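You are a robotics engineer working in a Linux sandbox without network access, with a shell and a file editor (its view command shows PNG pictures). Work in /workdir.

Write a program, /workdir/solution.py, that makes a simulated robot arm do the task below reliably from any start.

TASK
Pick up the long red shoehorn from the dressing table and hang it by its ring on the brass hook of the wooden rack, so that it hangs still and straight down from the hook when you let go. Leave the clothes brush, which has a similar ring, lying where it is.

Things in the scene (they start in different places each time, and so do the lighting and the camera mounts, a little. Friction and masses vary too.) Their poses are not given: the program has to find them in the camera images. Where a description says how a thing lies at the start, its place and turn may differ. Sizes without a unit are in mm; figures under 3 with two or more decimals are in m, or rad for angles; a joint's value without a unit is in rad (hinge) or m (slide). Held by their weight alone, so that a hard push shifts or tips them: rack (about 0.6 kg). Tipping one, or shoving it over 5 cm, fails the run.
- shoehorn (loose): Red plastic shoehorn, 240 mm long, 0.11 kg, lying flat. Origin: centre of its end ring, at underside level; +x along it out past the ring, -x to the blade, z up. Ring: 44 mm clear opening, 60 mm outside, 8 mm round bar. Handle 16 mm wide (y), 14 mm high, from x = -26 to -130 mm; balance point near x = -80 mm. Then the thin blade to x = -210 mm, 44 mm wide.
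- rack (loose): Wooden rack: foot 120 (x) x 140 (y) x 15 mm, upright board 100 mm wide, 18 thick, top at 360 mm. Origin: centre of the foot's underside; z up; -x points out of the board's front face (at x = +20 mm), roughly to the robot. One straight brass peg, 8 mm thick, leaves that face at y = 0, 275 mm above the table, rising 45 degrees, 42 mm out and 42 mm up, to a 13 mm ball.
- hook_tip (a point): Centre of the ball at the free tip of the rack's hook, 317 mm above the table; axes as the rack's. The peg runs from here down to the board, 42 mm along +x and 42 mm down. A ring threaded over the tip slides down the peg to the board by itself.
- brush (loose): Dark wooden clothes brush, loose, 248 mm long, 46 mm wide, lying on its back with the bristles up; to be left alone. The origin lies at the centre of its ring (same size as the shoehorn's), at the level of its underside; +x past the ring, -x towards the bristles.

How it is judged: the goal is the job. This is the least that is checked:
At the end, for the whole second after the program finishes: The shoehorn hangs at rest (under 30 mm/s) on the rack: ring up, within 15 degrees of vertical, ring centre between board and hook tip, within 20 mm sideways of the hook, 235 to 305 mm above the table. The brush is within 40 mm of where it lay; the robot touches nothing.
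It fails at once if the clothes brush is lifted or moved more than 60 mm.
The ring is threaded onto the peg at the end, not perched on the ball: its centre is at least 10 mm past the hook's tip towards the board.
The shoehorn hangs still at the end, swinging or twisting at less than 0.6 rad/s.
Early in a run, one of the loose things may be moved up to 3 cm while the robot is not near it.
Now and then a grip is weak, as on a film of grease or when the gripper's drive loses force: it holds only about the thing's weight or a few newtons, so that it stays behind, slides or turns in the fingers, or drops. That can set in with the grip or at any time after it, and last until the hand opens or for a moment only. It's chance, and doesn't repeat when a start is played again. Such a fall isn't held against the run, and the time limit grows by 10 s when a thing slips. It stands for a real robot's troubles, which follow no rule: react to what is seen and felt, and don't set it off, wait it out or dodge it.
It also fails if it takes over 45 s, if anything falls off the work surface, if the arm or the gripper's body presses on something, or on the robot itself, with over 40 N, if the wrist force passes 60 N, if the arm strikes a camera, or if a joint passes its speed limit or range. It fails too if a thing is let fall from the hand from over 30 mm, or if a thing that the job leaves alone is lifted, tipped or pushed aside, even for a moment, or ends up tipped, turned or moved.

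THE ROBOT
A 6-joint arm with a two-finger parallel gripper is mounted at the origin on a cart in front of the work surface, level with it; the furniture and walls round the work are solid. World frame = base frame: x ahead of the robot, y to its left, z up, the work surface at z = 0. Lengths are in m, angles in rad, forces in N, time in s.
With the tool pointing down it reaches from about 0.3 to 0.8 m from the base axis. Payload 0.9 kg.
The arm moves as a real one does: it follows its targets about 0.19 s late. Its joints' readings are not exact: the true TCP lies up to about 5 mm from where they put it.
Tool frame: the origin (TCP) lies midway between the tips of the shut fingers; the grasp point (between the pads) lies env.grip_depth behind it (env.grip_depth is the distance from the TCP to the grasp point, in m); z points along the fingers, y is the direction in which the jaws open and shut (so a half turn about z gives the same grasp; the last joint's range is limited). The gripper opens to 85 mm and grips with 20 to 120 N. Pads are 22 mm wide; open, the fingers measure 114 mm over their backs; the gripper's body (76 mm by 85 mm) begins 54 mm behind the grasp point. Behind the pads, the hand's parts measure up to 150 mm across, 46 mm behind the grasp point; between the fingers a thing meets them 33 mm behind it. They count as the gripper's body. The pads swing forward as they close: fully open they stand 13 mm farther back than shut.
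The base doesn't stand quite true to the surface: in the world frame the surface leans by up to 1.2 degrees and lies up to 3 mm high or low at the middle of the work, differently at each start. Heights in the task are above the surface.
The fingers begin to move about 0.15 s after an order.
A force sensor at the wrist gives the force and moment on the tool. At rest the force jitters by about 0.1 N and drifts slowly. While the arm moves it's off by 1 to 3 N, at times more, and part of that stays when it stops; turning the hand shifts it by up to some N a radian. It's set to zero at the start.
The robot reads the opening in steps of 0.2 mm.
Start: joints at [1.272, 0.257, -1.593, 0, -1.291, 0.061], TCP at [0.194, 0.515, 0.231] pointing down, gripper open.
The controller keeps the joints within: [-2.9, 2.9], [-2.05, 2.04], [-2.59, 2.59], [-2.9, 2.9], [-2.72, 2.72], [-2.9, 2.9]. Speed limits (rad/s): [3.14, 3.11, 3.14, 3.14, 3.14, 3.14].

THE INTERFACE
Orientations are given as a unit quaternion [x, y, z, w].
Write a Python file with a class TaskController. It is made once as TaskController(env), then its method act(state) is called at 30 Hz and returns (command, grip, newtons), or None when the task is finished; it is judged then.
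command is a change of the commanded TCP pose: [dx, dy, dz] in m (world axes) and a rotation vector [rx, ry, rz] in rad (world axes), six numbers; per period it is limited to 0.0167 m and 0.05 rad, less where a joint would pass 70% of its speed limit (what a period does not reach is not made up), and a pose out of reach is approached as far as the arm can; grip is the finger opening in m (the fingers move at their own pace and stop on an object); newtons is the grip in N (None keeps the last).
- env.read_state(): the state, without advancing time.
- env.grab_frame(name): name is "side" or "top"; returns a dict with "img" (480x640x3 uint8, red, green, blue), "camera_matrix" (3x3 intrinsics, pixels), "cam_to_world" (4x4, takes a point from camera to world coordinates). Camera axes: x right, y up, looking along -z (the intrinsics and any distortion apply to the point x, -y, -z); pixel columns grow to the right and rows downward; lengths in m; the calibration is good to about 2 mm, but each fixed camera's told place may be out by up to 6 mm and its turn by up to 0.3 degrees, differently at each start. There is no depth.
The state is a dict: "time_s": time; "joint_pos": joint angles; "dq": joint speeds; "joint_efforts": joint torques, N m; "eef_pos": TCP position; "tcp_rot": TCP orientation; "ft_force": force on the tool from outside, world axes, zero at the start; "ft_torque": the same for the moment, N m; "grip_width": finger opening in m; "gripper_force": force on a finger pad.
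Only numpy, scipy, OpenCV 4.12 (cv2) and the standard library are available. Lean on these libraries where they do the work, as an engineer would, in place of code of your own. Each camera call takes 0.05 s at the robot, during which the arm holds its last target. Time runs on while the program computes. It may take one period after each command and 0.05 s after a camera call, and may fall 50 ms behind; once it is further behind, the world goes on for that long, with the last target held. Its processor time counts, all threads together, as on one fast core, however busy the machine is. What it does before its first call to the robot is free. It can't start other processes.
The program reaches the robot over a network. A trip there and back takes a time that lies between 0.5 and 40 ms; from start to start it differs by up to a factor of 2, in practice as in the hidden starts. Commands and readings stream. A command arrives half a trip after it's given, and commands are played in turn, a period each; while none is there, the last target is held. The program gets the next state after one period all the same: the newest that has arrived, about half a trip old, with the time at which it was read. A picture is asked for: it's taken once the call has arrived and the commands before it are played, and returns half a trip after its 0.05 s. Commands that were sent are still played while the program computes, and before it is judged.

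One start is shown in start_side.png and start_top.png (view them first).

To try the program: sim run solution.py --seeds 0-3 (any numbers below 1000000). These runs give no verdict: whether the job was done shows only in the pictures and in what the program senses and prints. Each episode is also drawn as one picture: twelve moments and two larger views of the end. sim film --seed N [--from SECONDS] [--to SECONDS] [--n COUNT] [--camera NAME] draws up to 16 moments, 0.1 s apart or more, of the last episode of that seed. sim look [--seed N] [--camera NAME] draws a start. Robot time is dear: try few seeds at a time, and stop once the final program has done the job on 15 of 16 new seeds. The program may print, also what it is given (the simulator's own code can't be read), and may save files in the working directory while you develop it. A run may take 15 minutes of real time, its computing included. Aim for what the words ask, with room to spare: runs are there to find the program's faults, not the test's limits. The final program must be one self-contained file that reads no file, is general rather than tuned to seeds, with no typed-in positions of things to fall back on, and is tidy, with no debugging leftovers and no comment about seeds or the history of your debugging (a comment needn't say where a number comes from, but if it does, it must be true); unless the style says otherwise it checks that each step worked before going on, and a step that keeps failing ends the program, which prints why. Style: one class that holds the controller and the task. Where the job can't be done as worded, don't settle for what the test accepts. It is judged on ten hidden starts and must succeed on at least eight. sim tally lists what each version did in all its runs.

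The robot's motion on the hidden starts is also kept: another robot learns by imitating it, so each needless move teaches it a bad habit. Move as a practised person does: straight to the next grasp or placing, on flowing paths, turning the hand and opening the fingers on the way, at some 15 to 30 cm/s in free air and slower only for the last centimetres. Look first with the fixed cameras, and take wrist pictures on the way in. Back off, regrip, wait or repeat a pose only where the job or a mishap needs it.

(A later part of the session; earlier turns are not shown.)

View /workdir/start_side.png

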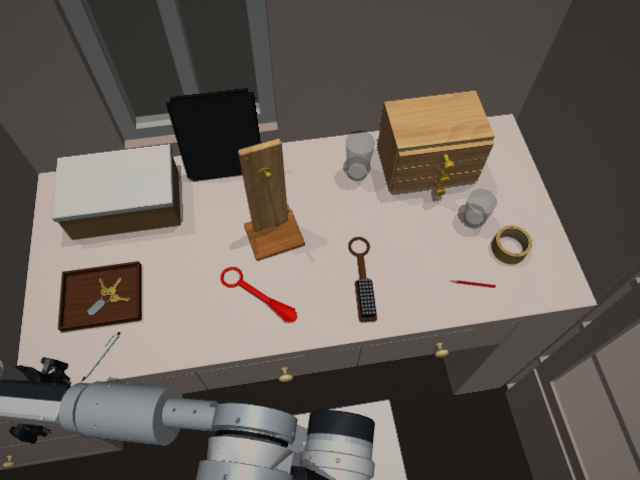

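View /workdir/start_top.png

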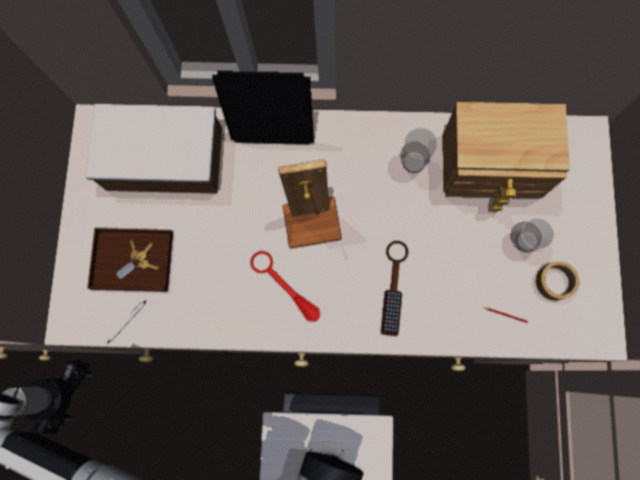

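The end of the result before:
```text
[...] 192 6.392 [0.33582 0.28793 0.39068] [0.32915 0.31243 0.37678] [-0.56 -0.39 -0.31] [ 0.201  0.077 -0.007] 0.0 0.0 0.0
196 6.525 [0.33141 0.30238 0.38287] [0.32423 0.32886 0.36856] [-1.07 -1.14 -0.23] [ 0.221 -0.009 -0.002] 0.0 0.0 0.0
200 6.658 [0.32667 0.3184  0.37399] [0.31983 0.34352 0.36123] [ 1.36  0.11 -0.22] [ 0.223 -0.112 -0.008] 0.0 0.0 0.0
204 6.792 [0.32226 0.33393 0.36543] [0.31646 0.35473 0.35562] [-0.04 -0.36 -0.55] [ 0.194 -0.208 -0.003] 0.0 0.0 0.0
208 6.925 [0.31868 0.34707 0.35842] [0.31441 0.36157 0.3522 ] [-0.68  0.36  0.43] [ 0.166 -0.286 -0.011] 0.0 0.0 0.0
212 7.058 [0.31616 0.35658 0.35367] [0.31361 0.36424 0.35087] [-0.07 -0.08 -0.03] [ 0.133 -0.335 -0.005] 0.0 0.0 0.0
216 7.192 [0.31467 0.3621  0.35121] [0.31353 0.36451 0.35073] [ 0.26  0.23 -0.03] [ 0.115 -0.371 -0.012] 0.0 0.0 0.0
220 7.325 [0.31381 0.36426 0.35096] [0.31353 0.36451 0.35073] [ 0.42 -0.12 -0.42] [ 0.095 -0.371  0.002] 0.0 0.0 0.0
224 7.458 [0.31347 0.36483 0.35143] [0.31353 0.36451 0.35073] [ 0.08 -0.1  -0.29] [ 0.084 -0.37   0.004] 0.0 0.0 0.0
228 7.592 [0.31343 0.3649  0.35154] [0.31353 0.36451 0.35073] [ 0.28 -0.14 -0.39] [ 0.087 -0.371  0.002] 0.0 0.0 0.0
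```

```bash
cd /workdir; cat > zoom.py <<'E'
import pickle,glob,cv2,numpy as np
fs=sorted(glob.glob('data/c*.pk'))
def cr(k,n,x,y): 
    im=pickle.load(open(fs[k],'rb'))[n]['img'][...,::-1]
    return cv2.resize(im[y-80:y+80,x-50:x+50],None,fx=5,fy=5,interpolation=cv2.INTER_NEAREST)
a=np.hstack([cr(0,'side',275,225),cr(4,'side',258,210),cr(10,'side',345,200),cr(4,'side',445,245)])
b=np.hstack([cr(0,'top',298,225),cr(4,'top',272,215),cr(10,'top',362,205),cr(4,'top',465,255)])
cv2.imwrite('z.png',np.vstack([a,b]))
E
python3 zoom.py
```

View /workdir/z.png

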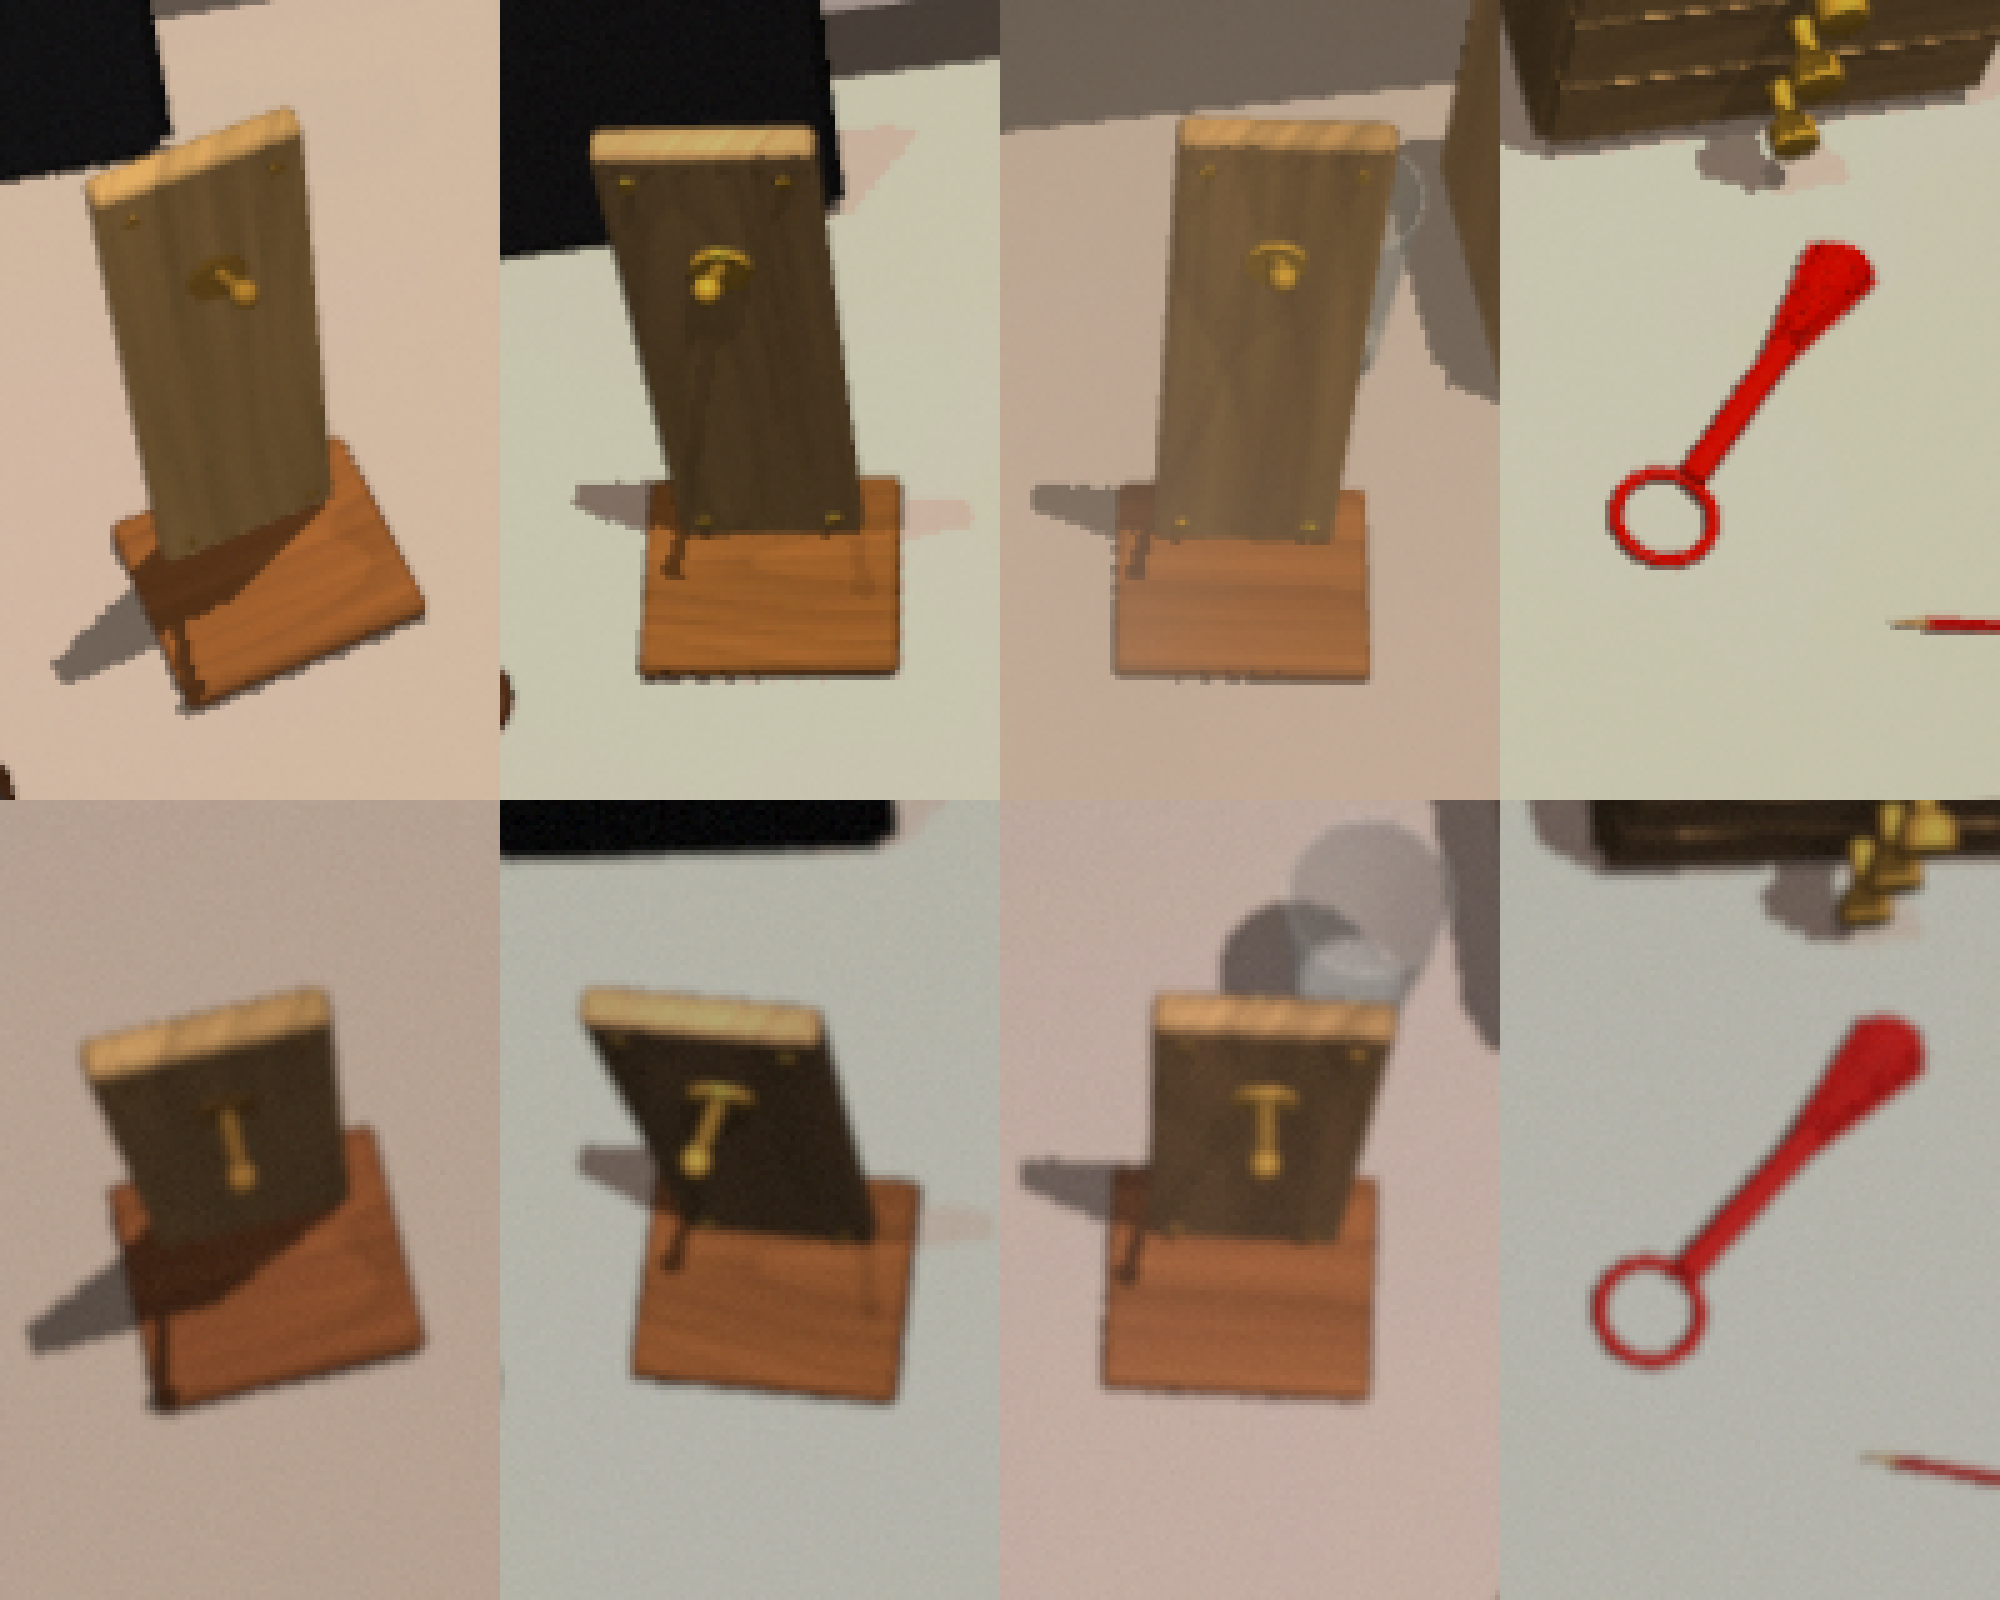

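```bash
cd /workdir; cat > vis.py <<'E'
import itertools, cv2, numpy as np
from scipy.ndimage import map_coordinates
from scipy.optimize import least_squares
from scipy.spatial import cKDTree
from scipy.spatial.transform import Rotation

RACK_FOOT = np.array([[-0.060, -0.070, 0.0], [0.060, 0.070, 0.015]])
RACK_BOARD = np.array([[0.020, -0.050, 0.015], [0.038, 0.050, 0.360]])
HOOK_TIP = np.array([-0.022, 0.0, 0.317])
class V:
    @staticmethod
    def pose(pos=(0, 0, 0), rotvec=(0, 0, 0)):
        T = np.eye(4)
        T[:3, :3] = cv2.Rodrigues(np.asarray(rotvec, float))[0]
        T[:3, 3] = pos
        return T
    @staticmethod
    def apply(T, points):
        return points @ T[:3, :3].T + T[:3, 3]
    @staticmethod
    def project(view, points, shift=np.eye(4)):
        T = view["cam_to_world"] @ shift
        p = (points - T[:3, 3]) @ T[:3, :3] * [1, -1, -1]
        K = view["camera_matrix"]
        return p[..., :2] / p[..., 2:] * K.diagonal()[:2] + K[:2, 2]
    @staticmethod
    def sample(image, uv):
        flat = uv.reshape(-1, uv.shape[-2], 2).astype(np.float32)
        out = cv2.remap(image, flat, None, cv2.INTER_LINEAR, borderMode=cv2.BORDER_REPLICATE)
        return out.reshape(uv.shape[:-1] + image.shape[2:])

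    def search_rack(self, views):
        inner, outer = [], []
        for s in (-1, 1):
            for z in np.linspace(0.16, 0.34, 5):
                inner.append([0.022, s * 0.040, z]); outer.append([0.029, s * 0.064, z])
            for x in (-0.045, -0.02, 0.005):
                inner.append([x, s * 0.059, 0.015]); outer.append([x, s * 0.083, 0.008])
        for y in np.linspace(-0.05, 0.05, 5):
            inner.append([-0.048, y, 0.015]); outer.append([-0.074, y, 0.0])
            inner.append([0.028, 0.7 * y, 0.36]); outer.append([0.050, 0.7 * y, 0.36])
        wood = []
        for v in views:
            img = cv2.GaussianBlur(v["img"], (0, 0), 1.2).astype(np.float32)
            wood.append((img[..., 0] - img[..., 2]) / (img[..., 0] + img[..., 2] + 15))
        grid = np.mgrid[0.3:0.95:0.007, -0.5:0.5:0.007, 0:1].reshape(3, -1).T
        spine = np.array([[-0.03, 0, 0.015], [0.02, 0, 0.1], [0.02, 0, 0.2], [0.025, 0, 0.34]])
        for v, w in zip(views, wood):
            grid = grid[self.sample(w, self.project(v, grid[:, None] + spine)).min(1) > 0.17]
        best = (-1, None)
        for yaw in np.radians(np.arange(-48, 49, 6)):
            turn = self.pose(rotvec=[0, 0, yaw])
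            pts = grid[:, None] + self.apply(turn, np.array(inner + outer))
            score = 0
            for v, w in zip(views, wood):
                a, b = np.split(self.sample(w, self.project(v, pts)), 2, axis=1)
                score = score + np.clip((a - b) / 0.12, -1, 1).mean(1) / len(views)
            k = score.argmax()
            if score[k] > best[0]:
                best = (score[k], self.pose(grid[k], [0, 0, yaw]))
        return best+(len(grid),)

    def rack_outline(self, view, rack):
        eye = self.apply(np.linalg.inv(rack), view["cam_to_world"][:3, 3])
        points, along = [], []
        for box in (RACK_BOARD, RACK_FOOT):
            facing = np.array([eye < box[0], eye > box[1]])
            for axis, i, j in itertools.product(range(3), (0, 1), (0, 1)):
                a, b = (axis + 1) % 3, (axis + 2) % 3
                p = np.zeros(3); p[a], p[b] = box[i, a], box[j, b]
                seen = int(facing[i, a]) + int(facing[j, b])
                on_board = box is RACK_BOARD
                if on_board and axis != 2:
                    if p[2] < box[1, 2]: continue
                elif seen != 1: continue
                for s in np.arange(box[0, axis] + 0.007, box[1, axis] - 0.006, 0.014 if axis == 2 else 0.007):
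                    p[axis] = s
                    if (on_board and p[2] > 0.09) or (not on_board and p[0] < 0.015):
                        points.append(p.copy()); along.append(np.eye(3)[axis])
        return np.array(points), np.array(along)

    def fit_rack(self, views, rack):
        sigma = np.r_[0.1, 0.1, 0.004, 0.01, 0.01, 0.5, [0.003] * 3 + [0.0025] * 3, [0.003] * 3 + [0.0025] * 3]
        x = np.zeros(18)
        def unpack(x):
            d = (x * sigma).reshape(3, 2, 3)
            return rack @ self.pose(*d[0]), [self.pose(*d[1]), self.pose(*d[2])]
        outlines = [self.rack_outline(v, rack) for v in views]
        images = [cv2.GaussianBlur(np.sqrt(v["img"].astype(np.float32)), (0, 0), 0.7) for v in views]
        for reach in (5, 3, 2):
            T, shifts = unpack(x)
            edges = []
            for v, img, shift, (pts, along) in zip(views, images, shifts, outlines):
                uv = self.project(v, self.apply(T, pts), shift)
                t = self.project(v, self.apply(T, pts + 0.001 * along), shift) - uv
                normal = t[:, ::-1] * [1, -1] / np.linalg.norm(t, axis=1, keepdims=True)
                steps = np.arange(-reach - 0.5, reach + 0.6, 0.25)
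                line = self.sample(img, uv[:, None] + steps[:, None] * normal[:, None])
                slope = np.linalg.norm(line[:, 4:] - line[:, :-4], axis=2)
                k = slope.argmax(1)
                ok = (slope.max(1) > 0.5) & (k > 0) & (k < slope.shape[1] - 1)
                edges.append((pts[ok], normal[ok], (uv + steps[k + 2, None] * normal)[ok]))
            def misfit(x):
                T, shifts = unpack(x)
                r = np.concatenate([((self.project(v, self.apply(T, p), s) - uv) * n).sum(1)
                                    for v, s, (p, n, uv) in zip(views, shifts, edges)])
                return np.r_[r / (1 + (r / 0.7) ** 2) ** 0.25, x]
            fit = least_squares(misfit, x, method="lm", max_nfev=80)
            x = fit.x
        T, shifts = unpack(x)
        share = (np.abs(fit.fun[:-18]) < 0.8).sum() / sum(len(p) for p, _ in outlines)
        return T, shifts, share, x, edges
E
cat > t1.py <<'E'
from vis import *
import pickle,glob,time
cv2.setNumThreads(1)
np.set_printoptions(precision=3,suppress=True,linewidth=170)
v=V();tiles=[]
for f in sorted(glob.glob('data/c*.pk')):
    d=pickle.load(open(f,'rb'));views=[d['side'],d['top']]
    t=time.time();s,T,n=v.search_rack(views);t1=time.time()
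    T2,sh,share,x,edges=v.fit_rack(views,T);t2=time.time()
    print(f[5:8],round(s,2),n,T2[:3,3],np.degrees(Rotation.from_matrix(T2[:3,:3]).as_rotvec()),round(share,2),'%.2f %.2f'%(t1-t,t2-t1),x[6:].round(1))
    col=[]
    for w,s_,e in zip(views,sh,edges):
        c=v.project(w,v.apply(T2,np.array([0,0,.2])),s_).astype(int);o=c-[45,70]
        im=cv2.resize(w['img'][o[1]:o[1]+140,o[0]:o[0]+90,::-1],None,fx=3,fy=3,interpolation=cv2.INTER_CUBIC)
        for p in v.project(w,v.apply(T2,np.vstack([e[0],HOOK_TIP,[.02,0,.275]])),s_): cv2.circle(im,tuple(np.round((p-o+.5)*3-.5).astype(int)),1,(255,0,0),-1)
        col.append(im)
    tiles.append(np.vstack(col))
cv2.imwrite('z.png',np.vstack([np.hstack(tiles[:7]),np.hstack(tiles[7:14])]))
E
OMP_NUM_THREADS=1 python3 t1.py
```

View /workdir/z.png

```text
c00 1.0 157 [ 0.562  0.054 -0.007] [ 0.041  0.853 12.298] 0.98 0.34 0.48 [-0.7 -0.2  0.8 -0.2  0.9  0.1  0.8  0.5  0.6  0.9 -0.8 -0.1]
c01 1.0 109 [ 0.72   0.023 -0.007] [  0.368   0.146 -14.319] 0.95 0.05 0.27 [ 0.2  1.2  0.8  1.1 -0.3 -0.1 -0.3 -0.5  0.2 -0.1  0.3  0.1]
c02 1.0 110 [ 0.709  0.023 -0.005] [ 0.019 -1.175  2.162] 1.0 0.05 0.28 [ 0.3  0.1  0.5 -0.3 -0.1 -0.2 -0.3  0.3  0.5  0.4 -0.   0.1]
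c03 1.0 128 [ 0.709  0.067 -0.004] [  0.345  -0.251 -12.556] 0.86 0.06 0.40 [ 0.6  0.3  0.5 -0.1 -0.7 -0.1 -0.6  0.1  0.1  0.5  0.5  0.2]
c04 1.0 126 [ 0.617  0.127 -0.006] [ 0.802  0.019 -8.637] 0.87 0.06 0.40 [-0.  -0.2  0.2  0.1 -0.4  0.2  0.   0.5  1.   0.3  0.2 -0.1]
c05 1.0 147 [ 0.593 -0.029 -0.005] [-0.169  0.595  0.039] 0.97 0.05 0.37 [ 0.1  0.1  0.3 -0.3 -0.  -0.2 -0.1  0.2  0.6  0.9  0.   0.2]
c06 1.0 105 [ 0.621 -0.076 -0.005] [ 0.877 -0.611 -7.911] 0.94 0.05 0.28 [ 0.2 -0.1 -0.1  0.3 -0.4  0.  -0.2  0.2  1.  -0.3  0.   0.1]
c07 1.0 118 [ 0.622  0.014 -0.003] [  0.009   0.669 -11.607] 0.92 0.06 0.30 [ 0.4 -0.1  0.2 -0.3 -0.3 -0.  -0.3  0.4  0.4  0.9  0.3 -0. ]
c08 1.0 180 [ 0.69  -0.024 -0.006] [-0.142  0.244  8.379] 0.96 0.07 0.31 [-0.5  0.1  0.5  0.1  0.6 -0.1  0.5  0.3  0.6  0.5 -0.5  0. ]
c09 0.97 100 [ 0.638  0.098 -0.008] [-0.154  0.522  5.864] 0.99 0.05 0.39 [ 0.5  1.4  0.6  1.2 -0.5 -0.2 -0.6 -0.7  0.4 -0.2  0.7  0.2]
c10 1.0 130 [ 0.615 -0.11  -0.003] [  0.49    0.62  -10.215] 0.94 0.07 0.28 [ 0.6  0.2 -0.1  0.4 -0.5  0.  -0.6 -0.1  0.5  0.   0.4 -0. ]
c11 1.0 99 [ 0.571 -0.035 -0.003] [ -0.334   0.212 -13.87 ] 0.93 0.05 0.28 [ 0.5 -1.2 -0.2 -0.7 -0.4 -0.2 -0.4  1.3  1.2  0.9  0.4  0.1]
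c12 0.99 95 [ 0.544  0.157 -0.009] [ -0.665  -0.784 -10.288] 0.87 0.05 0.43 [-0.   0.3  0.7  0.2  0.2 -0.3  0.   0.3  0.9  0.1  0.2  0.1]
c13 1.0 129 [ 0.709  0.139 -0.005] [ 0.082  0.62  -7.439] 0.93 0.07 0.36 [-0.4  0.5  0.1  1.1  0.3  0.1  0.3 -0.4  0.7 -0.4 -0.  -0. ]
```

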